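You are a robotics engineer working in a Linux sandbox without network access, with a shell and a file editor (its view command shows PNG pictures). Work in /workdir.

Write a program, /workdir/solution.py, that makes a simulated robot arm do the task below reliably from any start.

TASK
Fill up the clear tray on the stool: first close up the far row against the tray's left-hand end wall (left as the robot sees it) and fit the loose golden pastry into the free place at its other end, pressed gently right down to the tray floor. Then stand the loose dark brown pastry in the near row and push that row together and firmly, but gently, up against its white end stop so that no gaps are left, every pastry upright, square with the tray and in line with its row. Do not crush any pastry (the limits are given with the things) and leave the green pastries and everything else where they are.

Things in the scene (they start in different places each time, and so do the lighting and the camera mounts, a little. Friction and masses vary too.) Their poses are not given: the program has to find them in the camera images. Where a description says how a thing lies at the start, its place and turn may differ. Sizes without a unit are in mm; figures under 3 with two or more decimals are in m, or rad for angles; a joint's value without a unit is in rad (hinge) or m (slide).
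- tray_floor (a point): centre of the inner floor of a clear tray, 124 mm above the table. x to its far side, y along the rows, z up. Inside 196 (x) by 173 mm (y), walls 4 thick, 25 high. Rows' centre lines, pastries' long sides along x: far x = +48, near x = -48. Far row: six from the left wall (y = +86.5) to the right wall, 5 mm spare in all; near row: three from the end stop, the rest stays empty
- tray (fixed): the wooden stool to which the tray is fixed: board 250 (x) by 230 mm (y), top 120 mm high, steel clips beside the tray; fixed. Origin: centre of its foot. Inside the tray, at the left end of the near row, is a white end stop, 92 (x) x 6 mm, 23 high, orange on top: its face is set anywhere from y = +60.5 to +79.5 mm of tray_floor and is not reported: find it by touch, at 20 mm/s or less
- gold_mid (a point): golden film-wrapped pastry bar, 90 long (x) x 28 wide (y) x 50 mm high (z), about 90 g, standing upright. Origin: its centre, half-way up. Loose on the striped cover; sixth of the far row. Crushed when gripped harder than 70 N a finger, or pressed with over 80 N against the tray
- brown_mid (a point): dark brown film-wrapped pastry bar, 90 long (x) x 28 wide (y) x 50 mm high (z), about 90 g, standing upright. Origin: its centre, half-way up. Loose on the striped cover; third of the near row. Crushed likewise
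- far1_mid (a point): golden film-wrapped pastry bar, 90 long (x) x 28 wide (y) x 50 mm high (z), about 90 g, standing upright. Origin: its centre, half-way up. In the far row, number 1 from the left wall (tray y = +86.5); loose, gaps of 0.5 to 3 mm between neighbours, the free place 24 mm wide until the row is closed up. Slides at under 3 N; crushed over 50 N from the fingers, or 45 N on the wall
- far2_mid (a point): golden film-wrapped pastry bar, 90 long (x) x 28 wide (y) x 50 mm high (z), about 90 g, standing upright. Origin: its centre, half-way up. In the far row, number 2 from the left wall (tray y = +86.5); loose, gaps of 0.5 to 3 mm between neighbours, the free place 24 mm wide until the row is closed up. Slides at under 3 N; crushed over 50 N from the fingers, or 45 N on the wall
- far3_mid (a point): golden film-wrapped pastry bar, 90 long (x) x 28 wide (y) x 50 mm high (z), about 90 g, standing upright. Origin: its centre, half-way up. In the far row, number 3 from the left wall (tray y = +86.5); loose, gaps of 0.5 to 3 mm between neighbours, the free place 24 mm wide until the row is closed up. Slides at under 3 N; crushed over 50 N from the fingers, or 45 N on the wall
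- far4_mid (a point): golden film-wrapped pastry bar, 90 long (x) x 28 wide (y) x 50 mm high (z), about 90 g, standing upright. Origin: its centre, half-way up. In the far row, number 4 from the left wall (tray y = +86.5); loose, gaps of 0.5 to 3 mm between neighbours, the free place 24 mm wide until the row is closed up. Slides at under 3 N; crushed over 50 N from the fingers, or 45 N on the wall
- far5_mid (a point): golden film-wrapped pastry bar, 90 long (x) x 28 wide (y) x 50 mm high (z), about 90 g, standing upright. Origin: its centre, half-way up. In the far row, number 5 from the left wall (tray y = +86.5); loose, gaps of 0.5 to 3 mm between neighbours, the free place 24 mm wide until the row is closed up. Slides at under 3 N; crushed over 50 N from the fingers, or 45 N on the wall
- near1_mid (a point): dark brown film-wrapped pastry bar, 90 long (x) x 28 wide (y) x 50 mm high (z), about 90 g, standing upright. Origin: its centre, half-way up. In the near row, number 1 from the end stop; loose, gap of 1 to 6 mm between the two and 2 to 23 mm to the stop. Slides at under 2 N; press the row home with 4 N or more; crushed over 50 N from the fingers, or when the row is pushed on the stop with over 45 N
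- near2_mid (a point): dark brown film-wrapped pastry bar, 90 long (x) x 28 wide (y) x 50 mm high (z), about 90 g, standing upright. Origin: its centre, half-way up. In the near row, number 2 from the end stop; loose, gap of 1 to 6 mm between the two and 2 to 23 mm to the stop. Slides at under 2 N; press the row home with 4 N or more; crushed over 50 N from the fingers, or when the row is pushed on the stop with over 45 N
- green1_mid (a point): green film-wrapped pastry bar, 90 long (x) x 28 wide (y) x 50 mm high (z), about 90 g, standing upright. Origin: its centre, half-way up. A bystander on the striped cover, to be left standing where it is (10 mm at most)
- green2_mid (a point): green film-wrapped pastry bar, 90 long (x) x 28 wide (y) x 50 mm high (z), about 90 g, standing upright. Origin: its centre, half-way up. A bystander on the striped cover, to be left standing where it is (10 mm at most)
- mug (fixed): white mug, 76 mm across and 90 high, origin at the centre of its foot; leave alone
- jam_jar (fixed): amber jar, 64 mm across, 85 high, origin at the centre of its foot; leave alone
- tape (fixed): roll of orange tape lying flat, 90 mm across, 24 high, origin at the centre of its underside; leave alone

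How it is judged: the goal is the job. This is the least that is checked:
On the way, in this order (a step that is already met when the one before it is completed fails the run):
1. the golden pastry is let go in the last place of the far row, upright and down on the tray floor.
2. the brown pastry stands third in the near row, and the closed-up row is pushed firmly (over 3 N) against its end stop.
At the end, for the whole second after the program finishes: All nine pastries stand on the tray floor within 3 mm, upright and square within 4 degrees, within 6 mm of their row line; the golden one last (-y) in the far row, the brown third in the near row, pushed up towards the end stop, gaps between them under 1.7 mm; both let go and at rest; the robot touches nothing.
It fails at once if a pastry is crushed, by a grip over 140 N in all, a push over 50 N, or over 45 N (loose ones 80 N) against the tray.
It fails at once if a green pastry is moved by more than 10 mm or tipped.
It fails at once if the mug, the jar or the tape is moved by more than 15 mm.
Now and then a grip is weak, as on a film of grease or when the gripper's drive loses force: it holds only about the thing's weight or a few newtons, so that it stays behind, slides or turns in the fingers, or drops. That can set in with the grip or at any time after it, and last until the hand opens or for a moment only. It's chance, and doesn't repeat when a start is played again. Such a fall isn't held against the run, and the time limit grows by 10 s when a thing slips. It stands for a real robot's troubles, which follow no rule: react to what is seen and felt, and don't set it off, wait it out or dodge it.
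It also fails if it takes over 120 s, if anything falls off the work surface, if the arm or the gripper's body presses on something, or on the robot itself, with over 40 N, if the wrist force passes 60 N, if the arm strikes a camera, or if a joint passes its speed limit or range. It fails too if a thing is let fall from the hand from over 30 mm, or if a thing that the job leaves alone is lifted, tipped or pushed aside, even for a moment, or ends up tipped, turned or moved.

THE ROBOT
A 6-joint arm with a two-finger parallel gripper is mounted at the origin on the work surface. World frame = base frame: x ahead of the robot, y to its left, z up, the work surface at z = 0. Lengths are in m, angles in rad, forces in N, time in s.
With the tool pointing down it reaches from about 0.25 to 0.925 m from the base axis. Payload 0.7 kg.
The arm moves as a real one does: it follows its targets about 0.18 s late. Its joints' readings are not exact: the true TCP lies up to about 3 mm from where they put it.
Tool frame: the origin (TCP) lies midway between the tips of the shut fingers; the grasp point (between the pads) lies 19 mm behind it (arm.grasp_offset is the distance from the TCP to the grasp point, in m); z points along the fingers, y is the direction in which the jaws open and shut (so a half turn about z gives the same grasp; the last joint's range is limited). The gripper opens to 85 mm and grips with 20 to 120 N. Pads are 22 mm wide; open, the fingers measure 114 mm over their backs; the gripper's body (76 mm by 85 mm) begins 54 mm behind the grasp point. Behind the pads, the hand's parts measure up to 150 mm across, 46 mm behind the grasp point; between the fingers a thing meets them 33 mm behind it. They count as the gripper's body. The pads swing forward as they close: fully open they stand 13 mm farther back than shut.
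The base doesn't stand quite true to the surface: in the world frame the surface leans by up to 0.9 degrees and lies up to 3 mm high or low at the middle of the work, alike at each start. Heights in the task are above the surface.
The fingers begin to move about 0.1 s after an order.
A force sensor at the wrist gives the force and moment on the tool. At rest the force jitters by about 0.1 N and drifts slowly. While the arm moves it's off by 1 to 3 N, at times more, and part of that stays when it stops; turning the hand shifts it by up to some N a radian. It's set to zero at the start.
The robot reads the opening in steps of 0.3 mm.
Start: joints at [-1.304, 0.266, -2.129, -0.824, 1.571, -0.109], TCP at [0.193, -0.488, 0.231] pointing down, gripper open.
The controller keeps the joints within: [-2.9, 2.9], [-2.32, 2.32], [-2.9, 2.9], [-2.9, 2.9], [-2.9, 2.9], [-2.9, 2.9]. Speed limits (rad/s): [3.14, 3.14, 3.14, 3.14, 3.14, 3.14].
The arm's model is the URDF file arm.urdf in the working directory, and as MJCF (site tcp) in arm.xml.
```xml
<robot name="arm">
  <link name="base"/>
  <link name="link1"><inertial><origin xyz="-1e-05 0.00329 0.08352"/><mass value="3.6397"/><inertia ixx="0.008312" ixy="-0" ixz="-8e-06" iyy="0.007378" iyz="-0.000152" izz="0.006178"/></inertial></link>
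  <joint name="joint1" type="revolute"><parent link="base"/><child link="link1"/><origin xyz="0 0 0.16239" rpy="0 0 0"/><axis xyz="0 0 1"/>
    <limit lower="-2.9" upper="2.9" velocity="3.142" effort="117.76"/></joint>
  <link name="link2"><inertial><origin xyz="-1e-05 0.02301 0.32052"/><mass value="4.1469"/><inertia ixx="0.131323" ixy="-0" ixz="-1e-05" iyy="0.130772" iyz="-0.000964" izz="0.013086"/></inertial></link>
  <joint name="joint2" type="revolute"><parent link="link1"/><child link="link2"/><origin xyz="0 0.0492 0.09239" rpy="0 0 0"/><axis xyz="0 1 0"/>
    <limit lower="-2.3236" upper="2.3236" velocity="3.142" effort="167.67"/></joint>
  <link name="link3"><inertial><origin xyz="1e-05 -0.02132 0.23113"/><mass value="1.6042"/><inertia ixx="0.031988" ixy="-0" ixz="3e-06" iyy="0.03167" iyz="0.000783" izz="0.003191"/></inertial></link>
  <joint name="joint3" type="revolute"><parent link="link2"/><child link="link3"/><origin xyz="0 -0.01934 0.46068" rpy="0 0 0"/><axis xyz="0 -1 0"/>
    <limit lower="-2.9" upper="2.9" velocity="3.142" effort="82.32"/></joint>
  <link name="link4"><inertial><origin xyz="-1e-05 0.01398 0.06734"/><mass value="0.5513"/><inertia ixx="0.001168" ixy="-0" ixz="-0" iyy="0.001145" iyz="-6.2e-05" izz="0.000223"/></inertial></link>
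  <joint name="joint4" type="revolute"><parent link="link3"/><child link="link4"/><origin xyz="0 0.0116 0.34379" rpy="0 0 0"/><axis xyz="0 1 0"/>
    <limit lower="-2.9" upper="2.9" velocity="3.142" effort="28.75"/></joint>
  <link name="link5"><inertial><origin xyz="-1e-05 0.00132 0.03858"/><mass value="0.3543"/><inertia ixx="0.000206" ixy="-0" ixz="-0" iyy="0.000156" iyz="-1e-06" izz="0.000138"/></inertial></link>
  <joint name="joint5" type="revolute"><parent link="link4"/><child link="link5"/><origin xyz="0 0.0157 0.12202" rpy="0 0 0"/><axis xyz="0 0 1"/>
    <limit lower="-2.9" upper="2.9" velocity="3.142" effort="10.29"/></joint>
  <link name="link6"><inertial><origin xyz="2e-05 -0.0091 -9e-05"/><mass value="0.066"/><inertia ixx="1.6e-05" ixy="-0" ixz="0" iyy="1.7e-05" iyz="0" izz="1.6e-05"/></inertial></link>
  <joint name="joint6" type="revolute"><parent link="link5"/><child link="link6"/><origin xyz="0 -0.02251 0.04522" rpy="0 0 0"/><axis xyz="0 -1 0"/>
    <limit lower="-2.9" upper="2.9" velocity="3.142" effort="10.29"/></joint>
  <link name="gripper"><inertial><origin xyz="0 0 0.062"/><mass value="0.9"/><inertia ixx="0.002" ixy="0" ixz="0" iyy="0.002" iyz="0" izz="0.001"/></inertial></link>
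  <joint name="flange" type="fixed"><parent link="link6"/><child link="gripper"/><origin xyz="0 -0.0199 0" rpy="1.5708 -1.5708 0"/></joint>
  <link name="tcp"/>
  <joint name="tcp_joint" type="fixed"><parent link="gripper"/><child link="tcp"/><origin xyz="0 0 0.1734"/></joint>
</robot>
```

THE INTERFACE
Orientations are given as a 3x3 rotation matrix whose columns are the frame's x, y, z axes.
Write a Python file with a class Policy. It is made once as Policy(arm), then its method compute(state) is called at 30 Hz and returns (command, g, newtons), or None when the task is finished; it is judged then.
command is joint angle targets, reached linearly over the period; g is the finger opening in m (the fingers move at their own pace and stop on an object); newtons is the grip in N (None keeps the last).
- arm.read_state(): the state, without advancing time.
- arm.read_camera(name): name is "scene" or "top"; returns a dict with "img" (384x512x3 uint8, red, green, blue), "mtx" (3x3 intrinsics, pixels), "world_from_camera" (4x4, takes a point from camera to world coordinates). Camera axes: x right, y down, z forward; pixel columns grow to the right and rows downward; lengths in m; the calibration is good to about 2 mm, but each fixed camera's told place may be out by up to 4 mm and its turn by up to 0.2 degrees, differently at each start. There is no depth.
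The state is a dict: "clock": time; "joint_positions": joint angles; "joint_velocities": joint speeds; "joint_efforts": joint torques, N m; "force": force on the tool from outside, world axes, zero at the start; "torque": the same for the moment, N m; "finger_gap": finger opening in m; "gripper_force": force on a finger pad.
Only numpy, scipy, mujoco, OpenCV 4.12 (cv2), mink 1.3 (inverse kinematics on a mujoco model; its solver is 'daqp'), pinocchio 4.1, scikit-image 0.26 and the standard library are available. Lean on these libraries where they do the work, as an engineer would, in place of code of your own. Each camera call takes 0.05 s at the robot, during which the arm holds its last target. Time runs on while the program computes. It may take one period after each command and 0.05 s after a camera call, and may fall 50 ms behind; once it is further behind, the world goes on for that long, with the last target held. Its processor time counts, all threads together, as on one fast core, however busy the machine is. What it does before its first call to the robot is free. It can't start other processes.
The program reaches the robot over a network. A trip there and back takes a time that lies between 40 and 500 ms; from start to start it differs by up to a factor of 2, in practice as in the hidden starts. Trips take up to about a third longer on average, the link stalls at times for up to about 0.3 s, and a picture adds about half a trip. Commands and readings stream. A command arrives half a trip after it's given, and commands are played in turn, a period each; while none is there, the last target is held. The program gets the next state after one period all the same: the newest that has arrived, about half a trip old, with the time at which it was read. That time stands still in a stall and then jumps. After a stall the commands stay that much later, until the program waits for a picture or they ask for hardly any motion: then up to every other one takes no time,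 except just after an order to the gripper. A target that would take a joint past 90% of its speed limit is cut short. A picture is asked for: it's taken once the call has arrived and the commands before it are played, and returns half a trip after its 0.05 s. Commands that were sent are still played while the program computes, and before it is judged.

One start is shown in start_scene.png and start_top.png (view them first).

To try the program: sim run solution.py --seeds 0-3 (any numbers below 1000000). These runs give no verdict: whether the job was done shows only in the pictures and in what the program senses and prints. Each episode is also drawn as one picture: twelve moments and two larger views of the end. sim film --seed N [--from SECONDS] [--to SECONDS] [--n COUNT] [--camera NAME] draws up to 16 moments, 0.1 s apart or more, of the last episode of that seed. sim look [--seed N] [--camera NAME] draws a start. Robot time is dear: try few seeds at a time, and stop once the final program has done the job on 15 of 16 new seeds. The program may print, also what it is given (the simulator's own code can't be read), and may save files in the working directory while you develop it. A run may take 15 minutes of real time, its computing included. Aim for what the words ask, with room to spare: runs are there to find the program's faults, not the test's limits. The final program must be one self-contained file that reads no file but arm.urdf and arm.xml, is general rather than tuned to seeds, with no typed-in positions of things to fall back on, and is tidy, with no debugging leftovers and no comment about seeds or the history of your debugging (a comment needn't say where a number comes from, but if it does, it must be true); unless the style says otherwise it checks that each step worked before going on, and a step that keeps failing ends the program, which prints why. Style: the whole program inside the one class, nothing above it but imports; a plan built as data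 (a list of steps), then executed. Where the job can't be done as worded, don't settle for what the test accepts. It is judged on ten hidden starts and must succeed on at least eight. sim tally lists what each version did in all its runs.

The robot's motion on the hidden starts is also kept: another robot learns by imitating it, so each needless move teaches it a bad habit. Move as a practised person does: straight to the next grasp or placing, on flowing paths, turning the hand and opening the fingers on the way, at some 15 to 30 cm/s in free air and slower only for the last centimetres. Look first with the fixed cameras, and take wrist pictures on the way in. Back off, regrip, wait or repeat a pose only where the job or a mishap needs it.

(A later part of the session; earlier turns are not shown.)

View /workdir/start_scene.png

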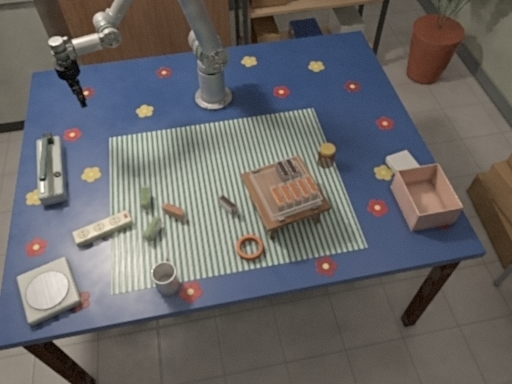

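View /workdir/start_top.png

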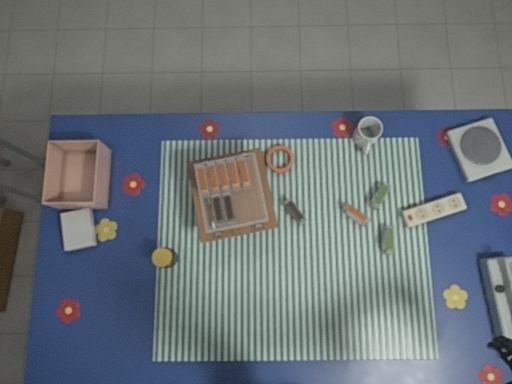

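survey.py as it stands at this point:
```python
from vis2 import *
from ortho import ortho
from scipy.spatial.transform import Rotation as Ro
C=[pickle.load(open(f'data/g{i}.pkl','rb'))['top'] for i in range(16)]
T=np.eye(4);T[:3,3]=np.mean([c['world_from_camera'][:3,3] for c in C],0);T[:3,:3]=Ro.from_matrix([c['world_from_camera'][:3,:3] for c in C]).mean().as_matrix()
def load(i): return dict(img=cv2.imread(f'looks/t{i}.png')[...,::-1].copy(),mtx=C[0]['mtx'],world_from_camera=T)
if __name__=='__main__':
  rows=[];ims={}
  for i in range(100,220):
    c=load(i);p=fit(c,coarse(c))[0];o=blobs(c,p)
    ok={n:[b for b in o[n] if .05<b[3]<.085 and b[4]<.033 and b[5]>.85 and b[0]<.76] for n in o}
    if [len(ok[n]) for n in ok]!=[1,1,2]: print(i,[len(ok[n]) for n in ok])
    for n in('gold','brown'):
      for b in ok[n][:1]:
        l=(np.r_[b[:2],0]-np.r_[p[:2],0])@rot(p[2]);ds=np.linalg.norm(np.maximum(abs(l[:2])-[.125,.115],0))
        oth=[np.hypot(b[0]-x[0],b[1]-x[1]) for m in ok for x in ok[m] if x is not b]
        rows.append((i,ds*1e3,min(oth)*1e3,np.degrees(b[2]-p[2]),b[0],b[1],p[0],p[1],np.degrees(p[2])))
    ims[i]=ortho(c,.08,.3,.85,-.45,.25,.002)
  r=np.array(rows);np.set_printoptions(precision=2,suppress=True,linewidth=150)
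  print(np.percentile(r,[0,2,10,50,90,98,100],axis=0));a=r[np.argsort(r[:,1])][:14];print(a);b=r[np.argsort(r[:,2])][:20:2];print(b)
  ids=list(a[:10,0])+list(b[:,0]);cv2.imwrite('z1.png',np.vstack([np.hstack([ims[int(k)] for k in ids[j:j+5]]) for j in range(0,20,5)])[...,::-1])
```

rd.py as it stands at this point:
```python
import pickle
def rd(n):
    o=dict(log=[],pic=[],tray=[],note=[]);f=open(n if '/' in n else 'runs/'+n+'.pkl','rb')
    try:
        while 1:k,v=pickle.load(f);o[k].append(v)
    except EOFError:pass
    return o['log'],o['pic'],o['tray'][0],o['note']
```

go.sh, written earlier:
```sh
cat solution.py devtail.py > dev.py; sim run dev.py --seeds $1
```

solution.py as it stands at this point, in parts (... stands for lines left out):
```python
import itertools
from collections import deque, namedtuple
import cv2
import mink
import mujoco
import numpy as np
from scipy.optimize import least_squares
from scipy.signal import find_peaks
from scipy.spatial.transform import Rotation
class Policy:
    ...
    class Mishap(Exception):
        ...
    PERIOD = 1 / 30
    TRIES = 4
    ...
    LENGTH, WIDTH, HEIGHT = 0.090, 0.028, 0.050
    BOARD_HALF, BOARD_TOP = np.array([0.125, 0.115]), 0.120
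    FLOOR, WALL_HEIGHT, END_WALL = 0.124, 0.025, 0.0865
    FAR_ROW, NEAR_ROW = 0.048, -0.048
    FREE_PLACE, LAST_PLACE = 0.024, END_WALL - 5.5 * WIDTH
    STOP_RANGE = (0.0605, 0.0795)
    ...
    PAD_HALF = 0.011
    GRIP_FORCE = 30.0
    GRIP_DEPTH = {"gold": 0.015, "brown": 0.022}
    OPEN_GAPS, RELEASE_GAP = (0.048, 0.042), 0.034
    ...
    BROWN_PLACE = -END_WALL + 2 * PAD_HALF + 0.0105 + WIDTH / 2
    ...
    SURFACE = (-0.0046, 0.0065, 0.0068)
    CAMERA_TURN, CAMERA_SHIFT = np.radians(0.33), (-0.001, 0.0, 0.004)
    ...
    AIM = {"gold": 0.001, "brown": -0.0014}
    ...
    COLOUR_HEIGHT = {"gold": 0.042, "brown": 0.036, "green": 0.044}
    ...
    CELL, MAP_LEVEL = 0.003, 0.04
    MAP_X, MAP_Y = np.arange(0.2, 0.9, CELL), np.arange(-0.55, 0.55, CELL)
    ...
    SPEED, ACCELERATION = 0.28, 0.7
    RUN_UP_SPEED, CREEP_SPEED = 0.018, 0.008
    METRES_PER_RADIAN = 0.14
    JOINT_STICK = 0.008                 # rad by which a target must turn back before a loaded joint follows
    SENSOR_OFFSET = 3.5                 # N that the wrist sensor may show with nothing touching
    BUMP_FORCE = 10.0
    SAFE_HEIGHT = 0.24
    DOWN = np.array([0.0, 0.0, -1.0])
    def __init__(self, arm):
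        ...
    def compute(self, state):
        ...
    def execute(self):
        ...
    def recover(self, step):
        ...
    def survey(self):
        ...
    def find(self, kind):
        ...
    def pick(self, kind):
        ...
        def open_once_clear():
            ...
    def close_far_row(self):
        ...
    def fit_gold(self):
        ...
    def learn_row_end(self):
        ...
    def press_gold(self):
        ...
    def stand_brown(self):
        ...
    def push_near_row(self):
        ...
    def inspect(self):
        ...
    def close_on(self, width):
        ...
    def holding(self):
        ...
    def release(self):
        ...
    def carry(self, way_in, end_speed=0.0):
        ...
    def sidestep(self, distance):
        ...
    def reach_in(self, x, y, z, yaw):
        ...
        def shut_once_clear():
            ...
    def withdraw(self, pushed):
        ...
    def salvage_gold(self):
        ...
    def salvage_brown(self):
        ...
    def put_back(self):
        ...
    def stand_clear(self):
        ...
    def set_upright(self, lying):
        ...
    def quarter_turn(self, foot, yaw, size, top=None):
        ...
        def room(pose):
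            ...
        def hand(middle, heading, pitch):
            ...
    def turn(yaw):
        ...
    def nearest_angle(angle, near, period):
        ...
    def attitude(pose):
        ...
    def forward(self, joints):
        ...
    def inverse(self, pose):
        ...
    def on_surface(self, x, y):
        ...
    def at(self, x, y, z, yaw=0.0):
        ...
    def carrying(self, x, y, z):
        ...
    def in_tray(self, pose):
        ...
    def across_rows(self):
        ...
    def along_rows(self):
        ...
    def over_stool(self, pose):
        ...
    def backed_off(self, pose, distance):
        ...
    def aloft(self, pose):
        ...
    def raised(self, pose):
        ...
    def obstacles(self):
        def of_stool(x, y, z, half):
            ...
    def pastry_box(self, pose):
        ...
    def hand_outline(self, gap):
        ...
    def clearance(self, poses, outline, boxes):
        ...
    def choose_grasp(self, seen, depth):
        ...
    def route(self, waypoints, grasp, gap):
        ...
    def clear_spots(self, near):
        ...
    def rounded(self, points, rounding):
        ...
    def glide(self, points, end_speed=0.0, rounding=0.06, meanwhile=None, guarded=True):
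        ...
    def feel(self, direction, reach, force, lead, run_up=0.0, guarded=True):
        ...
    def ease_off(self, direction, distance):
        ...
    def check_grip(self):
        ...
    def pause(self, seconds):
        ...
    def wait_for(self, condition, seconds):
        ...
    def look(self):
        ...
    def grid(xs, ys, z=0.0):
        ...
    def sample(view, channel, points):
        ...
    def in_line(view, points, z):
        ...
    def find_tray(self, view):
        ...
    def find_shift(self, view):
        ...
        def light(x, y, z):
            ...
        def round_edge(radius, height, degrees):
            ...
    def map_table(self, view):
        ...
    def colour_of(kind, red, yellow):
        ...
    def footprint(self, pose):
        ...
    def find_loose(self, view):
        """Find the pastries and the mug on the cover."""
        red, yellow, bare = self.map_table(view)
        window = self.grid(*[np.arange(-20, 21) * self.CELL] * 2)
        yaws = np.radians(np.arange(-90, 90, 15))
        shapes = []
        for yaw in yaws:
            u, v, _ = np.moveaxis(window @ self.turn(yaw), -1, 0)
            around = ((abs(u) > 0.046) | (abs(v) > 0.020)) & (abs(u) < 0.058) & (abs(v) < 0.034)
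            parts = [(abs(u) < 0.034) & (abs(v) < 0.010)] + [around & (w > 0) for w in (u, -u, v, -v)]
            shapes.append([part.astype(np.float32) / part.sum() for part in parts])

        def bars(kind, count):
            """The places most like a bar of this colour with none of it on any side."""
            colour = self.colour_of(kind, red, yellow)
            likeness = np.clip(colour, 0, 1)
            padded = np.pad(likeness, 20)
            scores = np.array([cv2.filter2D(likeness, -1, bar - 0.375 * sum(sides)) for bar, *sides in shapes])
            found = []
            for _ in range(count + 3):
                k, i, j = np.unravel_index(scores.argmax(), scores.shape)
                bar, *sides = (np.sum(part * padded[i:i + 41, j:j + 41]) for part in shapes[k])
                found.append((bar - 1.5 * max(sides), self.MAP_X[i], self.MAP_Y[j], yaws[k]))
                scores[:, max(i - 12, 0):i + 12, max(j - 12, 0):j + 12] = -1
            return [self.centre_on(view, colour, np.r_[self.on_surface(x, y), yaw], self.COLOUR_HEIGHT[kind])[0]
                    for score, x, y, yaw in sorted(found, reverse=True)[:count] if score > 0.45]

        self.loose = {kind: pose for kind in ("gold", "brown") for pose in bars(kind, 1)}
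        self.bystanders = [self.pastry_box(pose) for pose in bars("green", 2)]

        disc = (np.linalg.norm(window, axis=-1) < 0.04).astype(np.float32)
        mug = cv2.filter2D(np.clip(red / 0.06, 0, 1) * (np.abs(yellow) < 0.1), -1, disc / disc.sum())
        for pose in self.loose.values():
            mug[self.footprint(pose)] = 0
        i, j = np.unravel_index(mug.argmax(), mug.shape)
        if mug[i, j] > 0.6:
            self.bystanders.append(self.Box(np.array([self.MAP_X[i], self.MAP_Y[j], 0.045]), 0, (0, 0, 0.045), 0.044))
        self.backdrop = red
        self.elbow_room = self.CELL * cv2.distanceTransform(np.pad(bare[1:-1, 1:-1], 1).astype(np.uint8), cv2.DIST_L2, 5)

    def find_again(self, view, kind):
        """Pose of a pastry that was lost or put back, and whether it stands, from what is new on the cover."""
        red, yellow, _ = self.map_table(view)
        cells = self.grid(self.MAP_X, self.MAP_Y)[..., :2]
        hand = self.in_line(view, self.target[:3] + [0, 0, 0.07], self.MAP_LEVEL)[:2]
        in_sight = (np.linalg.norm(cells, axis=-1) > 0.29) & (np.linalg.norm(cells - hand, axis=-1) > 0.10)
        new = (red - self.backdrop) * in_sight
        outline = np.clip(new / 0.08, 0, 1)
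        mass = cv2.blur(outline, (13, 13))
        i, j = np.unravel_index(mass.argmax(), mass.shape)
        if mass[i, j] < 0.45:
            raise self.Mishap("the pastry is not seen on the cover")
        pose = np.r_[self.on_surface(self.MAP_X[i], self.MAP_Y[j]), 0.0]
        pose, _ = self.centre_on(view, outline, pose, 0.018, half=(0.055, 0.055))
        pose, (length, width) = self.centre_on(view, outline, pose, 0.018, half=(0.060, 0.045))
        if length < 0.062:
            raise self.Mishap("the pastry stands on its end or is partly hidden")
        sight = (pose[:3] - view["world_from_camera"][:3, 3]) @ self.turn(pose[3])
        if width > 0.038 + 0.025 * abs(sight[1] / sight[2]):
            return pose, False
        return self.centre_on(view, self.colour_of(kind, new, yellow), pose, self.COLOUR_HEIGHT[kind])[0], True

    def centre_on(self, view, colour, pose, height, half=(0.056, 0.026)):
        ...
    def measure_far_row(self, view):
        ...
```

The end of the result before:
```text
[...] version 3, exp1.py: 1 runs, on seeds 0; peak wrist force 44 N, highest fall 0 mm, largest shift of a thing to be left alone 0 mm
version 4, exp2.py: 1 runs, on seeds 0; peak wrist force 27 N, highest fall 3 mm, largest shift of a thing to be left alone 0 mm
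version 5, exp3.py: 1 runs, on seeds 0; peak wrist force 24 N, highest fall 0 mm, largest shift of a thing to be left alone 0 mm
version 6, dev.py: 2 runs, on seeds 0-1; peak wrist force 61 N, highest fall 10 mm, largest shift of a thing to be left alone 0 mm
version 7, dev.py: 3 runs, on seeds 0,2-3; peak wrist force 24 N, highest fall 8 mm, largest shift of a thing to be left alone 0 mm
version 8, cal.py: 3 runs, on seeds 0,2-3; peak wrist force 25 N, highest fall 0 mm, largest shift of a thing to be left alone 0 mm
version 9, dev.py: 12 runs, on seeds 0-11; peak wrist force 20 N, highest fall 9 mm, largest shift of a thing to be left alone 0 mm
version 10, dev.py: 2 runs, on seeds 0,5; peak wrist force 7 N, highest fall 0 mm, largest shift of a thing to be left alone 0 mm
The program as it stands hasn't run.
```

```bash
cd /workdir && sed -n 296,690p solution.py
```

```text
        """Check in the picture that the far row is closed and in line, and tidy it if not."""
        yield from self.pause(0.1)
        widest_gap, out_of_line = self.measure_far_row(self.look())
        if out_of_line < -0.0045:
            print("The golden pastry is out of line.")
            home = self.FAR_ROW - self.LENGTH / 2 - self.PAD_HALF
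            yield from self.reach_in(home - 0.015, self.LAST_PLACE + 0.002, 0.020, 0.0)
            yield from self.feel(self.across_rows(), 0.015, force=4.0, lead=0.003, run_up=0.012)
            yield from self.pause(0.3)
            yield from self.withdraw(self.across_rows())
        if widest_gap > 0.0014:
            print("The far row has a gap.")
            yield from self.reach_in(self.FAR_ROW, -self.END_WALL - self.PAD_HALF - 0.004,
                                     self.WALL_HEIGHT + 0.004, np.pi / 2)
            closed = yield from self.feel(self.along_rows(), 0.014, force=4.0, lead=0.0022, run_up=0.006)
            yield from self.withdraw(self.along_rows())
            if not closed:
                raise self.Mishap("the far row did not come up against the wall")

    # ------------------------------------------------------------------ handling

    def close_on(self, width):
        """Close the fingers, and once more if the grip is not firm."""
        opening, self.held = self.gap, width
        yield from self.pause(0.1)
        for _ in range(2):
            self.gap = 0.0
            yield from self.pause(0.25)
            if not self.calibrated:
                self.shift, self.calibrated = self.find_shift(self.look()), True
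            if (yield from self.wait_for(self.holding, 1.0)):
                return
            self.gap = opening
            yield from self.pause(0.5)
        self.held = None
        raise self.Mishap("the fingers did not close firmly on the pastry")

    def holding(self):
        return (abs(self.state["finger_gap"] - self.held) < 0.005
                and self.state["gripper_force"] > 0.5 * self.GRIP_FORCE)

    def release(self):
        self.gap = max(self.gap, (self.held or self.WIDTH) + self.RELEASE_GAP - self.WIDTH)
        self.held = self.grip = None
        yield from self.pause(0.3)

    def carry(self, way_in, end_speed=0.0):
        yield from self.glide(self.route(way_in[::-1], self.target, self.WIDTH)[::-1], end_speed=end_speed)

    def sidestep(self, distance):
        yield from self.glide([self.target, self.target + np.r_[distance * self.across_rows(), 0, 0, 0]])

    def reach_in(self, x, y, z, yaw):
        """Go over the pastries and down to a place in the tray, shutting the fingers on the way."""
        over = self.at(x, y, self.HEIGHT + 0.014, yaw)
        rise = self.target.copy()
        rise[2] = max(rise[2], over[2])

        def shut_once_clear():
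            if self.in_tray(self.pose)[2] > self.HEIGHT - 0.015:
                self.gap = 0.0

        yield from self.glide([self.target, rise, over, self.at(x, y, z, yaw)], rounding=0.010,
                              meanwhile=shut_once_clear)

    def withdraw(self, pushed):
        """Come off what was pushed, and leave the tray to the right."""
        back = self.target - np.r_[0.016 * pushed, 0, 0, 0]
        x, y, _ = self.in_tray(back)
        yaw = back[3] - self.tray[3]
        yield from self.glide([self.target, back, self.at(x, y, 0.085, yaw), self.at(-0.07, -0.19, 0.10, yaw)],
                              rounding=0.02)

    # ------------------------------------------------------------------ recovering

    def salvage_gold(self):
        """The golden pastry was lost. If that was at its place, it is either in there or perched on the wall."""
        x, y, _ = self.in_tray(self.pose)
        if abs(x - self.FAR_ROW) > 0.02 or y < -self.END_WALL - self.WIDTH / 2:
            return None
        self.gap = 2 * self.WIDTH
        yield from self.pause(0.3)
        tips = max(self.in_tray(self.target)[2], self.HEIGHT + 0.004)
        yield from self.glide([self.target, self.at(self.FAR_ROW, self.LAST_PLACE - 0.005, tips)], guarded=False)
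        yield from self.feel(self.DOWN, tips - self.HEIGHT - 0.004, force=3.0, lead=0.004, guarded=False)
        self.gap, self.held = 0.0, self.WIDTH
        yield from self.pause(0.6)
        if (yield from self.wait_for(self.holding, 0.5)):
            self.grip = np.array([0, 0, self.in_tray(self.pose)[2] - self.WALL_HEIGHT, 0, 0, 0])
            return None
        self.held = None
        return "press gold"

    def salvage_brown(self):
        """The brown pastry was lost. If that was over its place, it stands there."""
        if np.abs(self.in_tray(self.pose)[:2] - [self.NEAR_ROW, self.BROWN_PLACE]).max() > 0.010:
            return None
        yield from self.release()
        return "push near row"

    def put_back(self):
        """Stand the held pastry on the cover, so that it can be gripped afresh."""
        above = np.r_[self.clear_spots(self.picked_at)[0] + [0, 0, self.grip[2] + 0.020], self.target[3], 0, self.grip[5]]
        yield from self.glide([self.target, self.aloft(self.target), self.aloft(above), above],
                              rounding=0.04, guarded=False)
        yield from self.feel(self.DOWN, 0.026, force=5.0, lead=0.003, guarded=False)
        self.target[2] = self.pose[2]
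        yield from self.release()

    def stand_clear(self):
        """Get out of the camera's way."""
        if self.held:
            yield from self.release()
        bearing = np.arctan2(self.target[1], self.target[0])
        lookout = np.r_[self.turn(bearing) @ [0.27, 0, self.SAFE_HEIGHT], self.target[3], 0, 0]
        yield from self.glide([self.target, self.aloft(self.target), lookout], rounding=0.04, guarded=False)
        yield from self.pause(0.3)

    def set_upright(self, lying):
        """Turn a pastry from its side onto its end, and from there onto its foot.

        Its top and its foot look alike; it is taken to have toppled the way it was being carried.
        """
        foot, yaw = lying[:3] + self.shift, lying[3]
        carried = self.tray[:3] - self.picked_at[:3]
        top = np.sign(self.turn(yaw)[:, 1] @ carried)
        foot, yaw = yield from self.quarter_turn(foot, yaw, (self.LENGTH, self.HEIGHT, self.WIDTH), top)
        yield from self.quarter_turn(foot, yaw + top * np.pi / 2, (self.HEIGHT, self.WIDTH, self.LENGTH))

    def quarter_turn(self, foot, yaw, size, top=None):
        """Turn a box about its y axis: grip it leaning one way and set it down leaning the other.

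        Without `top` its +x side goes up; with it, either end may, and the side `top` * y is left facing
        away from the robot. Returns the new foot and yaw.
        """
        lean, opening = np.pi / 4, size[1] + 0.016
        short = max((size[0] + size[2]) / 2 * np.sin(lean) - 0.040, 0.003)
        outline, boxes = self.hand_outline(opening), self.obstacles()

        def room(pose):
            return self.clearance(np.linspace(pose, self.backed_off(pose, 0.1), 6), outline, boxes).min()

        def hand(middle, heading, pitch):
            bearing = np.arctan2(middle[1], middle[0])
            return self.backed_off(np.r_[middle, self.nearest_angle(heading, bearing, 2 * np.pi), 0, pitch], short)

        flip = np.cos(yaw - np.arctan2(foot[1], foot[0])) < 0
        grasps = [hand(foot + [0, 0, size[2] / 2], yaw + flip * np.pi, side * lean * (-1 if flip else 1))
                  for side in ((1, -1) if top else (1,))]
        grasp = max(grasps, key=room)
        places = []
        for spot in self.clear_spots(foot)[:12]:
            bearing = np.arctan2(spot[1], spot[0])
            for side in ((-top,) if top else (1, -1)):
                new_yaw = bearing + side * np.pi / 2
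                place = hand(spot + [0, 0, size[0] / 2 + 0.005], new_yaw + flip * np.pi, -grasp[5])
                places.append((min(room(place), 0.02), spot, new_yaw, place))
        place_room, spot, new_yaw, place = max(places, key=lambda option: option[0])
        if min(room(grasp), place_room) < 0.002:
            raise self.Mishap("there is no room to stand the pastry up")

        self.gap = opening
        way_out = self.backed_off(self.target, 0.06) if self.target[2] < 0.1 else self.target
        way_in = self.backed_off(grasp, 0.06)
        yield from self.glide([self.target, way_out, self.raised(way_out), self.raised(way_in), way_in, grasp],
                              rounding=0.04)
        yield from self.close_on(size[1])
        yield from self.glide([self.target, self.raised(grasp), self.raised(place), place], rounding=0.04)
        yield from self.feel(self.DOWN, 0.012, force=3.0, lead=0.002)
        self.target[2] = self.pose[2]
        self.gap = opening
        yield from self.release()
        return spot, new_yaw

    # ------------------------------------------------------------------ frames and kinematics

    @staticmethod
    def turn(yaw):
        c, s = np.cos(yaw), np.sin(yaw)
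        return np.array([[c, -s, 0], [s, c, 0], [0, 0, 1]])

    @staticmethod
    def nearest_angle(angle, near, period):
        return near + (angle - near + period / 2) % period - period / 2

    @staticmethod
    def attitude(pose):
        """Rotation of the hand from pointing straight down; its z axis runs from the tips to the wrist."""
        return Rotation.from_euler("ZXY", pose[..., 3:]).as_matrix()

    def forward(self, joints):
        self.sensed.update(joints)
        tcp = self.sensed.get_transform_frame_to_world("tcp", "site")
        attitude = tcp.rotation().as_matrix() * [1, -1, -1]
        return np.r_[tcp.translation(), Rotation.from_matrix(attitude).as_euler("ZXY")]

    def inverse(self, pose):
        rotation = mink.SO3.from_matrix(self.attitude(pose) * [1, -1, -1])
        self.tcp_task.set_target(mink.SE3.from_rotation_and_translation(rotation, pose[:3]))
        for _ in range(2):
            step = mink.solve_ik(self.aimed, [self.tcp_task], 1.0, "daqp", 1e-8, limits=self.limits)
            self.aimed.integrate_inplace(step, 1.0)
        return self.aimed.q

    def on_surface(self, x, y):
        return np.array([x, y, self.SURFACE[0] + self.SURFACE[1] * x + self.SURFACE[2] * y])

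    def at(self, x, y, z, yaw=0.0):
        """Hand pose for a place in the tray."""
        position = self.tray[:3] + self.shift + self.turn(self.tray[3]) @ [x, y, z]
        return np.r_[position, self.tray[3] + yaw, 0, 0]

    def carrying(self, x, y, z):
        """Hand pose that puts the held pastry's foot at a place in the tray."""
        return self.at(x + self.grip[0], y, z + self.grip[2]) + [0, 0, 0, 0, 0, self.grip[5]]

    def in_tray(self, pose):
        return (pose[:3] - self.tray[:3] - self.shift) @ self.turn(self.tray[3])

    def across_rows(self):
        return self.turn(self.tray[3])[:, 0]

    def along_rows(self):
        return self.turn(self.tray[3])[:, 1]

    def over_stool(self, pose):
        return np.all(np.abs(self.in_tray(pose)[:2]) < self.BOARD_HALF)

    def backed_off(self, pose, distance):
        """The pose drawn back along the fingers."""
        return pose + np.r_[distance * self.attitude(pose)[:, 2], 0, 0, 0]

    def aloft(self, pose):
        """The pose drawn back along the fingers to a height from which every way is free."""
        return self.backed_off(pose, max(self.SAFE_HEIGHT - pose[2], 0) / self.attitude(pose)[2, 2])

    def raised(self, pose):
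        """The pose lifted straight up to that height."""
        return np.r_[pose[:2], self.SAFE_HEIGHT, pose[3:]]

    # ------------------------------------------------------------------ keeping clear of things

    def obstacles(self):
        def of_stool(x, y, z, half):
            return self.Box(self.at(x, y, z - self.FLOOR)[:3], self.tray[3], half)

        table = self.Box(np.array([0, 0, -0.505]), 0, (2, 2, 0.5))
        board = of_stool(0, 0, self.BOARD_TOP - 0.010, (*self.BOARD_HALF, 0.010))
        tray = of_stool(0, 0, 0.135, (0.108, 0.091, 0.014))
        rows = of_stool(0, 0.012, 0.150, (0.095, 0.075, 0.025))
        legs = [of_stool(x, y, 0.05, (0.018, 0.018, 0.05)) for x in (-0.1, 0.1) for y in (-0.09, 0.09)]
        seen = self.bystanders + [self.pastry_box(pose) for pose in self.loose.values()]
        return [table, board, tray, rows] + legs + [box._replace(centre=box.centre + self.shift) for box in seen]

    def pastry_box(self, pose):
        return self.Box(pose[:3] + [0, 0, self.HEIGHT / 2], pose[3],
                        (self.LENGTH / 2, self.WIDTH / 2, self.HEIGHT / 2))

    def hand_outline(self, gap):
        """Points on the outside of the hand, and of the pastry in it, in the hand's frame."""
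        heights = np.arange(0, 0.111, 0.01)
        fingers, knuckle = gap / 2 + np.array([0.007, 0.014, 0.015, 0.024]), 0.056 + 0.225 * gap
        across = np.interp(heights, (0, 0.012, 0.028, 0.04, 0.062, 0.09, 0.11), (*fingers, knuckle, knuckle, 0.045))
        thick = np.interp(heights, (0.035, 0.06), (self.PAD_HALF, 0.016))
        points = [(i * x, j * y, z) for x, y, z in zip(thick, across, heights) for i in (-1, 1) for j in (-1, 1)]
        points += [(0.040 * np.cos(a), 0.044 * np.sin(a), z)
                   for a in np.arange(12) * np.pi / 6 for z in (0.073, 0.09, 0.11, 0.14, 0.17)]
        if self.grip is not None:
            pastry = itertools.product(np.linspace(-0.5, 0.5, 5) * self.LENGTH,
                                       (-self.WIDTH / 2, self.WIDTH / 2), (0, 0.02, 0.04))
            points += list((np.array(list(pastry)) - self.grip[:3]) @ self.attitude(self.grip))
        return np.array(points)

    def clearance(self, poses, outline, boxes):
        """Least distance from the hand and the link that carries it to any obstacle, for each pose."""
        attitudes = self.attitude(poses)
        wrists = poses[:, :3] + 0.216 * attitudes[:, :, 2]
        backward = np.cross(attitudes[:, :, 2], np.cross([0, 0, 1], wrists))
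        backward /= np.linalg.norm(backward, axis=1, keepdims=True)
        link = wrists[:, None] + backward[:, None] * np.array([0.06, 0.11, 0.167])[:, None]
        points = np.hstack([np.einsum("nij,pj->npi", attitudes, outline) + poses[:, None, :3], link])
        girth = np.r_[np.zeros(len(outline)), 0.035, 0.045, 0.065]
        least = np.full(len(poses), np.inf)
        for box in boxes:
            beyond = np.maximum(np.abs((points - box.centre) @ self.turn(box.yaw)) - box.half, 0)
            beside = np.maximum(np.linalg.norm(beyond[..., :2], axis=2) - box.radius, 0)
            least = np.minimum(least, (np.hypot(beside, beyond[..., 2]) - girth).min(axis=1))
        return least

    def choose_grasp(self, seen, depth):
        """The most upright grasp, and the opening for it, that keeps the hand clear of the neighbours."""
        yaw = self.nearest_angle(seen[3], self.tray[3], np.pi)
        outlines, boxes = {gap: self.hand_outline(gap) for gap in self.OPEN_GAPS}, self.obstacles()
        options = itertools.product(np.radians(range(-36, 37, 6)), np.radians(range(-30, 31, 10)), self.OPEN_GAPS)
        best, best_room = None, 0.0
        for roll, pitch, gap in sorted(options, key=lambda o: 2.5 * abs(o[0]) + abs(o[1]) - 20 * o[2]):
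            sunk = depth + self.WIDTH / 2 * abs(np.sin(roll))
            middle = seen[:3] + self.shift + [0, 0, self.HEIGHT - sunk / 2]
            grasp = self.backed_off(np.r_[middle, yaw, roll, pitch], -sunk / 2)
            room = self.clearance(np.linspace(grasp, self.backed_off(grasp, 0.12), 9), outlines[gap], boxes).min()
            if room > best_room + 0.001:
                best, best_room = (grasp, gap), room
            if best_room > 0.006:
                break
        if best is None:
            raise self.Mishap("there is no room for the hand at the pastry")
        return best

    def route(self, waypoints, grasp, gap):
        """The waypoints, carried on to a grasp on the cover along the lowest path that is clear."""
        outline, boxes = self.hand_outline(gap), self.obstacles()
        best, best_room = None, -np.inf
        for rise in (0.10, 0.13, 0.16, 0.19, 0.22, 0.25):
            points = waypoints + [self.backed_off(grasp, rise), grasp]
            path = self.rounded(points, 0.06)[0][::6]
            away = np.min([np.linalg.norm(path[:, :3] - end[:3], axis=1) for end in (points[0], grasp)], axis=0)
            room = self.clearance(path, outline, boxes)[away > 0.06].min(initial=np.inf)
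            if room > best_room + 0.002:
                best, best_room = points, room
            if best_room > 0.015:
                break
        return best

    def clear_spots(self, near):
        """Places on the cover with room round them and within easy reach, the nearest first."""
        cells = self.grid(self.MAP_X, self.MAP_Y)[::10, ::10]
        reachable = np.abs(np.linalg.norm(cells, axis=-1) - 0.52) < 0.10
        room = self.elbow_room[::10, ::10] * reachable
        spots = [self.on_surface(x, y) for x, y, _ in cells[room >= min(room.max(), 0.075)]]
        return sorted(spots, key=lambda spot: np.linalg.norm(spot[:2] - near[:2]))

    # ------------------------------------------------------------------ motions

    def rounded(self, points, rounding):
        """The path through the waypoints with its corners cut, evenly sampled; and the sample spacing."""
        scale = np.repeat([1, self.METRES_PER_RADIAN], 3)
        points = np.array(points) * scale
        points = points[np.r_[True, np.abs(np.diff(points, axis=0)).max(axis=1) > 1e-6]]
        legs = np.linalg.norm(np.diff(points, axis=0), axis=1)
        u = np.linspace(0, 1, 40)[:, None]
        path = [points[:1]]
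        for i in range(1, len(points) - 1):
            enter = points[i] + (points[i - 1] - points[i]) * min(0.5, rounding / legs[i - 1])
            leave = points[i] + (points[i + 1] - points[i]) * min(0.5, rounding / legs[i])
            path.append((1 - u) ** 2 * enter + 2 * u * (1 - u) * points[i] + u ** 2 * leave)
        path = np.vstack(path + [points[-1:]])
        length = np.r_[0, np.cumsum(np.linalg.norm(np.diff(path, axis=0), axis=1))]
        even = np.linspace(0, length[-1], max(int(length[-1] / 0.0015), 12))
        return np.stack([np.interp(even, length, axis) for axis in path.T], axis=1) / scale, even[1] + 1e-9

    def glide(self, points, end_speed=0.0, rounding=0.06, meanwhile=None, guarded=True):
        """Move smoothly through the waypoints, easing off over the last centimetres."""
        path, spacing = self.rounded(points, rounding)
        bend = np.linalg.norm(np.diff(path[:, :3], 2, axis=0), axis=1) / spacing ** 2
        to_go = spacing * np.arange(len(path))[::-1]
        speed = np.minimum(self.SPEED, 0.02 + 4 * to_go)
        speed[1:-1] = np.minimum(speed[1:-1], np.sqrt(self.ACCELERATION / (bend + 1e-6)))
        speed[0], speed[-1] = 0.0, end_speed
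        gain = 2 * self.ACCELERATION * spacing
        for i in range(1, len(path)):
            speed[i] = min(speed[i], np.sqrt(speed[i - 1] ** 2 + gain))
        for i in reversed(range(len(path) - 1)):
            speed[i] = min(speed[i], np.sqrt(speed[i + 1] ** 2 + gain))
        times = np.r_[0, np.cumsum(2 * spacing / (speed[1:] + speed[:-1]))]

        start = self.pose
        for time in np.arange(self.PERIOD, times[-1] + self.PERIOD, self.PERIOD):
            self.target = np.array([np.interp(time, times, axis) for axis in path.T])
            if meanwhile:
                meanwhile()
            yield
            if not guarded:
                continue
            self.check_grip()
            under_way = np.linalg.norm(self.pose[:3] - start[:3]) > 0.015
            if under_way and np.linalg.norm(self.force) > self.BUMP_FORCE:
                for self.target in np.linspace(self.target, self.pose, 6)[1:]:
                    yield
                raise self.Mishap("the hand ran into something")

    def feel(self, direction, reach, force, lead, run_up=0.0, guarded=True):
        """Creep along a direction until something resists with that force; returns whether it did.

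        Readings come late, so beyond the run-up, in which nothing firm is expected, the target is
        kept within `lead` of the last known position. That bounds how hard the arm can press
        before it hears of the contact.
        """
        start, gone, slack = self.target.copy(), 0.0, 0.0
        unloaded = -self.force @ direction
        progress = deque(maxlen=12)
        clock = None
        while True:
            resistance = -self.force @ direction
            if self.state["clock"] != clock:
                clock = self.state["clock"]
```

```bash
cd /workdir && cat > t7.py <<'E'
import numpy as np,pickle,solution,glob,cv2
from survey import load
from rd import rd
class Arm:
    def read_camera(s,n): return s.c
np.set_printoptions(precision=1,suppress=True,linewidth=150)
def sizes(p,v,seed):
    red,yellow,_=p.map_table(v);new=red-p.backdrop
    o=[]
    i,j=int((seed[0]-p.MAP_X[0])/p.CELL),int((seed[1]-p.MAP_Y[0])/p.CELL)
    pk=np.percentile(new[max(i-15,0):i+15,max(j-15,0):j+15],90)
    for f in(0,.5,.7,1):
        ol=np.clip(new/max(.08,f*pk),0,1);pose=np.r_[p.on_surface(*seed[:2]),0.]
        pose,_=p.centre_on(v,ol,pose,.018,half=(.055,.055));pose,(l,w)=p.centre_on(v,ol,pose,.018,half=(.06,.045))
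        sight=(pose[:3]-v['world_from_camera'][:3,3])@p.turn(pose[3]);o+=[w*1e3]
    return [pk*100,abs(sight[1]/sight[2])*10]+o
R={'gold':[],'brown':[]}
for i in range(100,220):
    a=Arm();a.c=load(i);p=solution.Policy(a);list(p.survey());v=p.look()
    if i in(138,199): print(i,p.bystanders,p.loose,p.tray)
    for k in R:
        s=p.loose[k];keep=p.backdrop.copy();p.backdrop[p.footprint(s)]=0;R[k].append(sizes(p,v,s));p.backdrop=keep
for k in R:
    r=np.array(R[k]);print(k,r.min(0),r.max(0))
    for c in range(2,6):
        f=np.polyfit(r[:,1],r[:,c],1);print(f,(r[:,c]-np.polyval(f,r[:,1])).max())
def raw(d):
    d=dict(d);c=d['world_from_camera']=d['world_from_camera'].copy();c[:3,:3]=p.turn(-p.CAMERA_TURN)@c[:3,:3];c[:3,3]-=p.CAMERA_SHIFT;return d
for f in glob.glob('lying/*'):
    L,P,T,N=rd(f);a.c=raw(P[0]);p=solution.Policy(a);list(p.survey());p.target=L[-1]['cmd'];S=dict(p.loose)
    for k in p.loose: p.backdrop[p.footprint(p.loose[k])]=0
    a.c=raw(P[-1]);v=p.look()
    for k in S: print(f,k,np.array(sizes(p,v,S[k])))
E
python t7.py; python -c "
import cv2,numpy as np
cv2.imwrite('z2.png',np.hstack([cv2.resize(cv2.imread('looks/t%d.png'%i),(768,576)) for i in (138,199)]))"
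```

View /workdir/z2.png

```text
138 [Box(centre=array([ 0.5, -0.1,  0. ]), yaw=np.float64(-0.3763200858598131), half=(0.045, 0.014, 0.025), radius=0.0), Box(centre=array([ 0.8, -0.3,  0. ]), yaw=np.float64(0.21211955909632638), half=(0.045, 0.014, 0.025), radius=0.0), Box(centre=array([ 0.6, -0.4,  0. ]), yaw=0, half=(0, 0, 0.045), radius=0.044)] {'gold': array([ 0.6, -0.2, -0. , -1. ]), 'brown': array([ 0.5, -0.4, -0. ,  1. ])} [0.6 0.2 0.1 0.2]
199 [Box(centre=array([ 0.6, -0.2,  0. ]), yaw=np.float64(-0.10972418954401535), half=(0.045, 0.014, 0.025), radius=0.0), Box(centre=array([ 0.7, -0.3,  0. ]), yaw=np.float64(-0.3969779901107608), half=(0.045, 0.014, 0.025), radius=0.0), Box(centre=array([ 0.6, -0.4,  0. ]), yaw=0, half=(0, 0, 0.045), radius=0.044)] {'gold': array([ 0.6, -0.3, -0. ,  0.3]), 'brown': array([ 0.4, -0.2, -0. ,  0.4])} [ 0.5  0.2  0.1 -0.1]
gold [21.1  0.  35.3 29.  25.9 22.7] [41.3  3.7 48.7 40.4 35.5 29.5]
[ 1.9 37.3] 5.330040445383581
[ 1.5 30.7] 4.299897953890287
[ 1.2 27.2] 3.9231692234709925
[ 0.8 23.5] 2.9119157943151635
brown [ 6.9  0.  22.9 22.9 22.9 22.1] [18.   3.8 38.9 38.9 36.1 31. ]
[ 1.8 29. ] 5.703039726859817
[ 1.7 29. ] 5.7277347644270264
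[ 1.6 27.1] 3.824084569980009
[ 1.3 23.2] 4.239452673664921
lying/558_265.pkl gold [34.8  0.7 59.9 53.5 49.7 44.2]
lying/558_265.pkl brown [10.   2.2 52.6 52.6 52.6 49.8]
lying/533_320.pkl gold [15.7  1.3 74.9 74.9 74.9 78.4]
lying/533_320.pkl brown [22.2  0.2 53.5 47.7 43.3 37.9]
```

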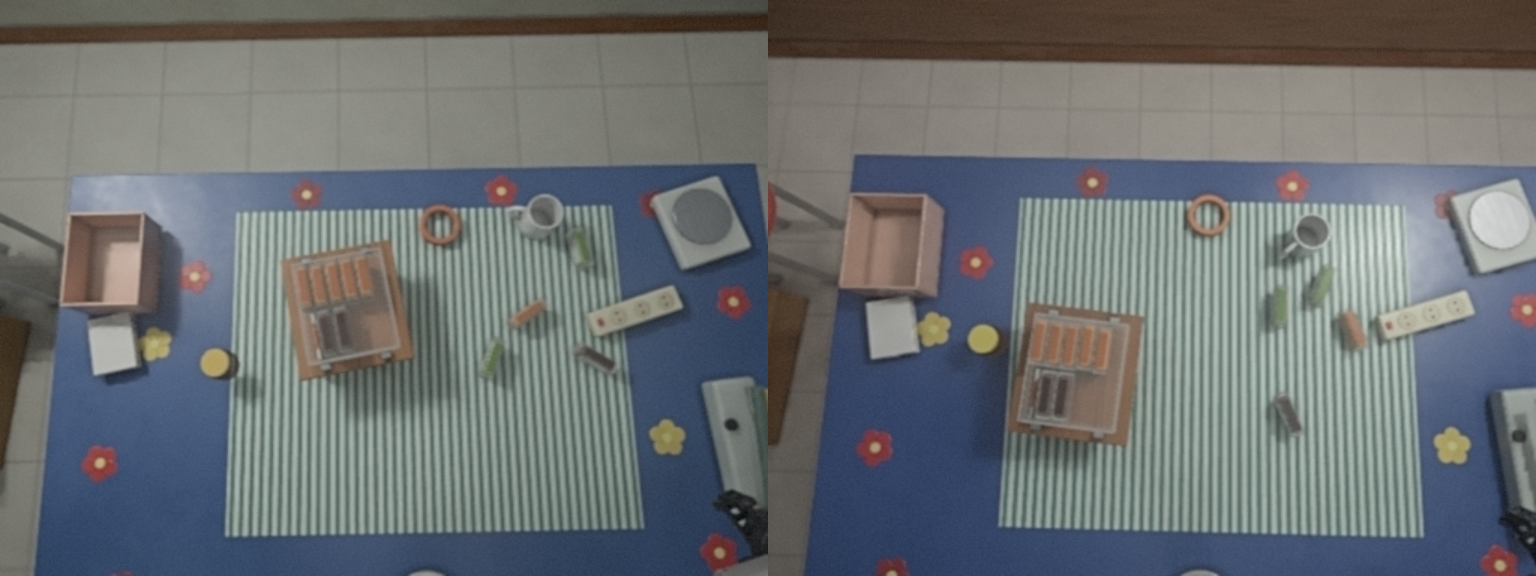

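```bash
cd /workdir && cat > t8.py <<'E'
import numpy as np,pickle,solution,glob,cv2
from survey import load
class Arm:
    def read_camera(s,n): return s.c
np.set_printoptions(precision=2,suppress=True,linewidth=150)
ims=[]
for i in range(100,220):
    a=Arm();a.c=load(i);p=solution.Policy(a);list(p.survey());v=p.look()
    red,yellow,bare=p.map_table(v)
    window = p.grid(*[np.arange(-20, 21) * p.CELL] * 2);disc = (np.linalg.norm(window, axis=-1) < 0.04).astype(np.float32)
    o=[]
    for yl in(.1,.05):
        mug = cv2.filter2D(np.clip(red / 0.06, 0, 1) * (np.abs(yellow) < yl), -1, disc / disc.sum())
        for pose in p.loose.values(): mug[p.footprint(pose)] = 0
        k,j=np.unravel_index(mug.argmax(), mug.shape);o+=[p.MAP_X[k],p.MAP_Y[j],mug[k,j],yellow[k-8:k+8,j-8:j+8].mean()]
    d=min(np.linalg.norm(s[:2]-o[4:6]) for s in p.loose.values())
    if np.hypot(o[0]-o[4],o[1]-o[5])>.02 or d<.15 or o[6]<.6 or o[5]<-.35: print(i,np.array(o),round(d,3))
    G=p.grid(o[4]+np.arange(.08,-.08,-.002),o[5]+np.arange(.08,-.08,-.002),.04);ims.append(p.sample(v,'img',G))
cv2.imwrite('z2.png',np.vstack([np.hstack(ims[j:j+15]) for j in range(0,120,15)])[...,::-1])
E
python t8.py
```

View /workdir/z2.png

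```text
100 [ 0.59 -0.38  0.87  0.06  0.81 -0.2   0.84 -0.02] 0.146
101 [ 0.74 -0.21  0.99 -0.01  0.74 -0.21  0.99 -0.01] 0.132
107 [ 0.81 -0.14  0.95  0.02  0.81 -0.14  0.95  0.02] 0.129
109 [ 0.58 -0.38  0.85  0.06  0.85 -0.14  0.47  0.01] 0.186
112 [ 0.59 -0.4   0.89  0.06  0.83 -0.28  0.75 -0.  ] 0.224
118 [ 0.61 -0.43  0.89  0.06  0.83 -0.3   0.58  0.03] 0.239
122 [ 0.61 -0.41  0.86  0.06  0.9  -0.19  0.74 -0.01] 0.298
123 [ 0.58 -0.38  0.88  0.06  0.85 -0.3   0.53 -0.  ] 0.315
128 [ 0.82 -0.23  0.97 -0.02  0.82 -0.23  0.97 -0.02] 0.149
131 [ 0.8  -0.25  0.97 -0.02  0.8  -0.25  0.97 -0.02] 0.128
133 [ 0.5  -0.4   0.88  0.06  0.74 -0.21  0.88 -0.01] 0.116
138 [ 0.6  -0.38  0.86  0.06  0.82 -0.25  0.79 -0.02] 0.214
141 [ 0.52 -0.41  0.88  0.06  0.7  -0.28  0.76  0.04] 0.159
148 [ 0.56 -0.41  0.87  0.06  0.73 -0.24  0.84  0.  ] 0.112
149 [ 0.56 -0.41  0.84  0.05  0.74 -0.25  0.61  0.04] 0.284
151 [ 0.76 -0.2   0.91 -0.01  0.76 -0.2   0.91 -0.01] 0.124
158 [ 0.55 -0.4   0.88  0.06  0.73 -0.21  0.78 -0.  ] 0.178
166 [ 0.56 -0.38  0.89  0.06  0.78 -0.18  0.86  0.01] 0.239
168 [ 0.72 -0.25  0.99 -0.02  0.72 -0.25  0.99 -0.02] 0.12
169 [ 0.78 -0.21  0.97 -0.02  0.78 -0.21  0.97 -0.02] 0.138
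170 [ 0.76 -0.25  0.97 -0.    0.76 -0.25  0.97 -0.  ] 0.14
172 [ 0.59 -0.43  0.9   0.06  0.85 -0.17  0.49 -0.02] 0.231
177 [ 0.73 -0.38  1.   -0.01  0.73 -0.38  1.   -0.01] 0.194
178 [ 0.76 -0.25  0.92 -0.01  0.76 -0.25  0.92 -0.01] 0.137
183 [ 0.58 -0.38  0.85  0.06  0.77 -0.26  0.84  0.01] 0.208
187 [ 0.9  -0.21  0.96  0.02  0.76 -0.25  0.94 -0.02] 0.207
189 [ 0.82 -0.29  0.94  0.05  0.78 -0.28  0.66  0.02] 0.204
191 [ 0.76 -0.18  0.97 -0.02  0.76 -0.18  0.97 -0.02] 0.11
196 [ 0.77 -0.25  0.99  0.01  0.77 -0.25  0.99  0.01] 0.148
199 [ 0.59 -0.43  0.84  0.05  0.79 -0.26  0.71 -0.01] 0.233
204 [ 0.74 -0.19  0.98 -0.02  0.74 -0.19  0.98 -0.02] 0.141
206 [ 0.74 -0.27  0.93  0.02  0.74 -0.27  0.93  0.02] 0.125
207 [ 0.82 -0.14  0.92 -0.01  0.82 -0.14  0.92 -0.01] 0.14
210 [ 0.59 -0.4   0.89  0.06  0.83 -0.16  0.78  0.02] 0.152
212 [ 0.58 -0.43  0.89  0.06  0.83 -0.27  0.72  0.  ] 0.241
214 [ 0.57 -0.44  0.85  0.04  0.79 -0.27  0.83  0.  ] 0.22
215 [ 0.76 -0.23  0.98 -0.02  0.76 -0.23  0.98 -0.02] 0.126
217 [ 0.6  -0.41  0.85  0.06  0.82 -0.25  0.8  -0.02] 0.162
218 [ 0.6  -0.38  0.88  0.07  0.82 -0.14  0.82 -0.02] 0.135
219 [ 0.6  -0.42  0.87  0.06  0.79 -0.29  0.72  0.  ] 0.296
```

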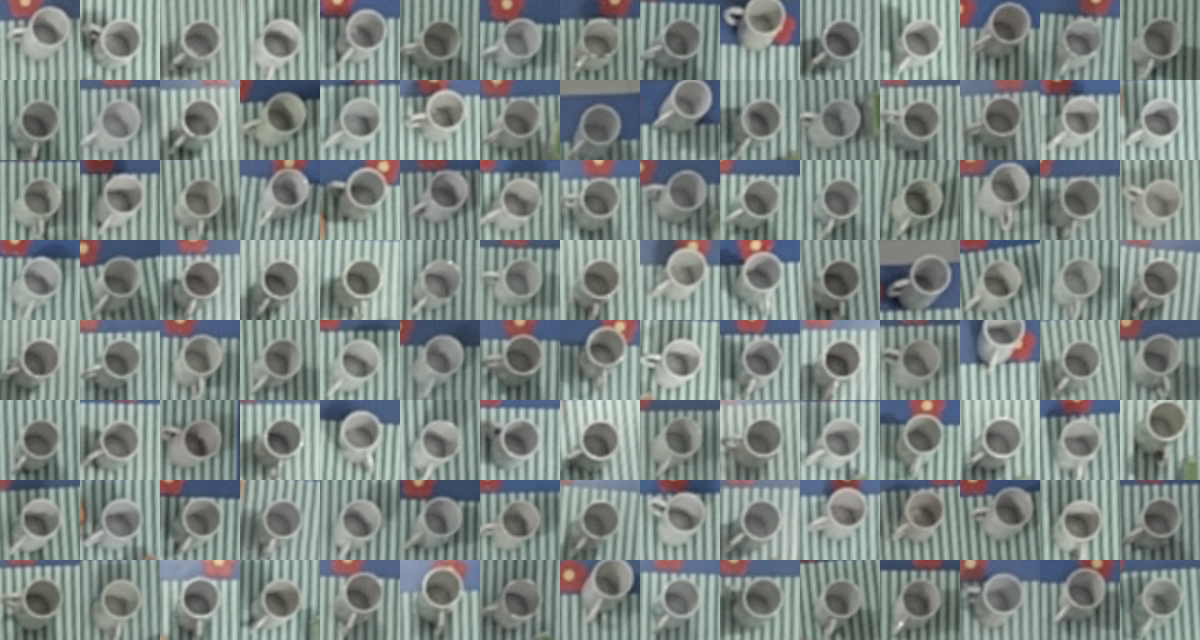

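```bash
cd /workdir && python - <<'E'
s=open('solution.py').read()
def sub(a,b):
    global s
    assert s.count(a)==1,a; s=s.replace(a,b)
sub("(np.abs(yellow) < 0.1), -1","(np.abs(yellow) < 0.05), -1")
sub("mug[i, j] > 0.6","mug[i, j] > 0.45")
sub("""        outline = np.clip(new / 0.08, 0, 1)
        mass = cv2.blur(outline, (13, 13))
""","""        mass = cv2.blur(np.clip(new / 0.08, 0, 1), (13, 13))
""")
sub("""        pose = np.r_[self.on_surface(self.MAP_X[i], self.MAP_Y[j]), 0.0]
        pose, _ =""","""        strength = np.percentile(new[max(i - 15, 0):i + 15, max(j - 15, 0):j + 15], 90)
        outline = np.clip(new / max(0.08, strength / 2), 0, 1)
        pose = np.r_[self.on_surface(self.MAP_X[i], self.MAP_Y[j]), 0.0]
        pose, _ =""")
sub("width > 0.038 + 0.025 *","width > 0.040 + 0.018 *")
open('solution.py','w').write(s)
E
python offl.py
```

```bash
cd /workdir && mkdir -p runs_v1 && mv runs/*.pkl runs_v1/; sh go.sh 12-15; python ev.py 4
```

```text
15 brown [12. 30.] 0.048
114 gold [ 0. 20.] 0.048
137 gold [ 0. 20.] 0.048
148 brown [-6.  0.] 0.048
153 gold [ 0. 10.] 0.048
181 gold [ 0. 30.] 0.048
191 gold [  0. -10.] 0.048
9 29.5
runs/478_159.pkl [ 0.5 -4.2]
runs/499_287.pkl [ 0.5 -2.4]
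runs/503_99.pkl [ 0.5 -1.1]
runs/551_330.pkl [ 1.5 -1.6]
runs/560_269.pkl [ 1.  -1.5]
runs/561_268.pkl [0.8 2.1]
runs/579_72.pkl [ 0.3 -0.8]
runs/583_124.pkl [ 0.5 -0.6]
runs/594_135.pkl [ 0.3 -3. ]
runs/604_64.pkl [ 3.5 -3.8]
runs/609_174.pkl [ 0.5 -1.4]
lying/558_265.pkl [ 460.3 -214.    -3.   -75.6] False
lying/558_265.pkl [ 510.7 -108.6   -2.1 -580.9] False
lying/533_320.pkl [ 584.6  -87.4   -1.5 1754.7] False
Traceback (most recent call last):
  File "/workdir/offl.py", line 34, in <module>
    q,up=p.find_again(v,'gold');print(f,q*1e3,up);m=p.footprint(q);p.backdrop[m]=p.map_table(v)[0][m]
         ~~~~~~~~~~~~^^^^^^^^^^
  File "/workdir/solution.py", line 908, in find_again
    raise self.Mishap("the pastry stands on its end or is partly hidden")
solution.Policy.Mishap: the pastry stands on its end or is partly hidden
```

```text
seed 12: ran (30.82 s, 0.21 s of it while the program computed)
  peaks (forces smoothed over 0.04 s; joint_speed as a share of its limit): {'wrist_N': 13.83, 'joint_speed': 0.63}
  printed:
      log 600_113
      gap, x [ 0.5 -0.8]  | pick gold 3.9s shift [-0.  -0.5] | fit gold 10.5s shift [-0.  -0.5] | press gold 11.9s | stand brown 20.6s
    The tray is filled.
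seed 13: ran (36.06 s, 0.28 s of it while the program computed)
  peaks (forces smoothed over 0.04 s; joint_speed as a share of its limit): {'wrist_N': 16.1, 'joint_speed': 0.63}
  printed:
      log 562_199
    The floor was not felt: the grip gave way.
      gap, x [0.5 0.4]  | pick gold 3.9s shift [-1.5  0.5] | fit gold 11.6s shift [-1.6 -1.4] | press gold 13.1s | stand brown 25.3s
    The tray is filled.
seed 14: ran (37.55 s, 0.22 s of it while the program computed)
  peaks (forces smoothed over 0.04 s; joint_speed as a share of its limit): {'wrist_N': 11.88, 'joint_speed': 0.63}
  printed:
      log 591_157
      gap, x [4.  0.2]  | pick gold 4.1s shift [ 1.5 -0.5] | fit gold 11.0s shift [ 1.9 -3.2] | press gold 12.4s | stand brown 21.9s
    The far row has a gap.
    The tray is filled.
seed 15: ran (37.63 s, 0.16 s of it while the program computed)
  peaks (forces smoothed over 0.04 s; joint_speed as a share of its limit): {'wrist_N': 15.14, 'joint_speed': 0.63}
  printed:
      log 584_140
      tilt [12. 30.]
      gap, x [ 1.3 -1.7]  | pick gold 4.3s shift [-0.5  0.5] | fit gold 14.7s shift [-0.9 -2.2] | press gold 16.6s | stand brown 25.9s
    The tray is filled.
seed 12 drawn, picture: /workdir/pics/film_45_12.png
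seed 13 drawn, picture: /workdir/pics/film_45_13.png
seed 14 drawn, picture: /workdir/pics/film_45_14.png
seed 15 drawn, picture: /workdir/pics/film_45_15.png
4 run
600_113 t 29 gold x [ 0.5  2.3 -0.8  0.4  1.4 -0.6] pitch [27.5 28.4 28.  28.4 27.6] | brown x [-1.9 -0.6 -1.2] pitch [27.7 27.9]
591_157 t 36 gold x [ 1.5  0.6  1.7 -0.5  0.5  0.4] pitch [27.7 27.9 28.2 28.4 32. ] | brown x [-0.1 -2.4 -1.8] pitch [27.7 27.8]
584_140 t 35 gold x [ 1.   0.2  0.9  0.8  0.6 -1.5] pitch [28.1 28.2 27.6 28.6 29.1] | brown x [-0.5 -2.6 -1.4] pitch [28.  28.8]
562_199 t 34 gold x [-2.   1.5 -1.7  0.2 -0.8  0.6] pitch [28.1 27.8 28.3 28.2 28.5] | brown x [-0.6  1.2 -1.2] pitch [25.2 25.4]
```

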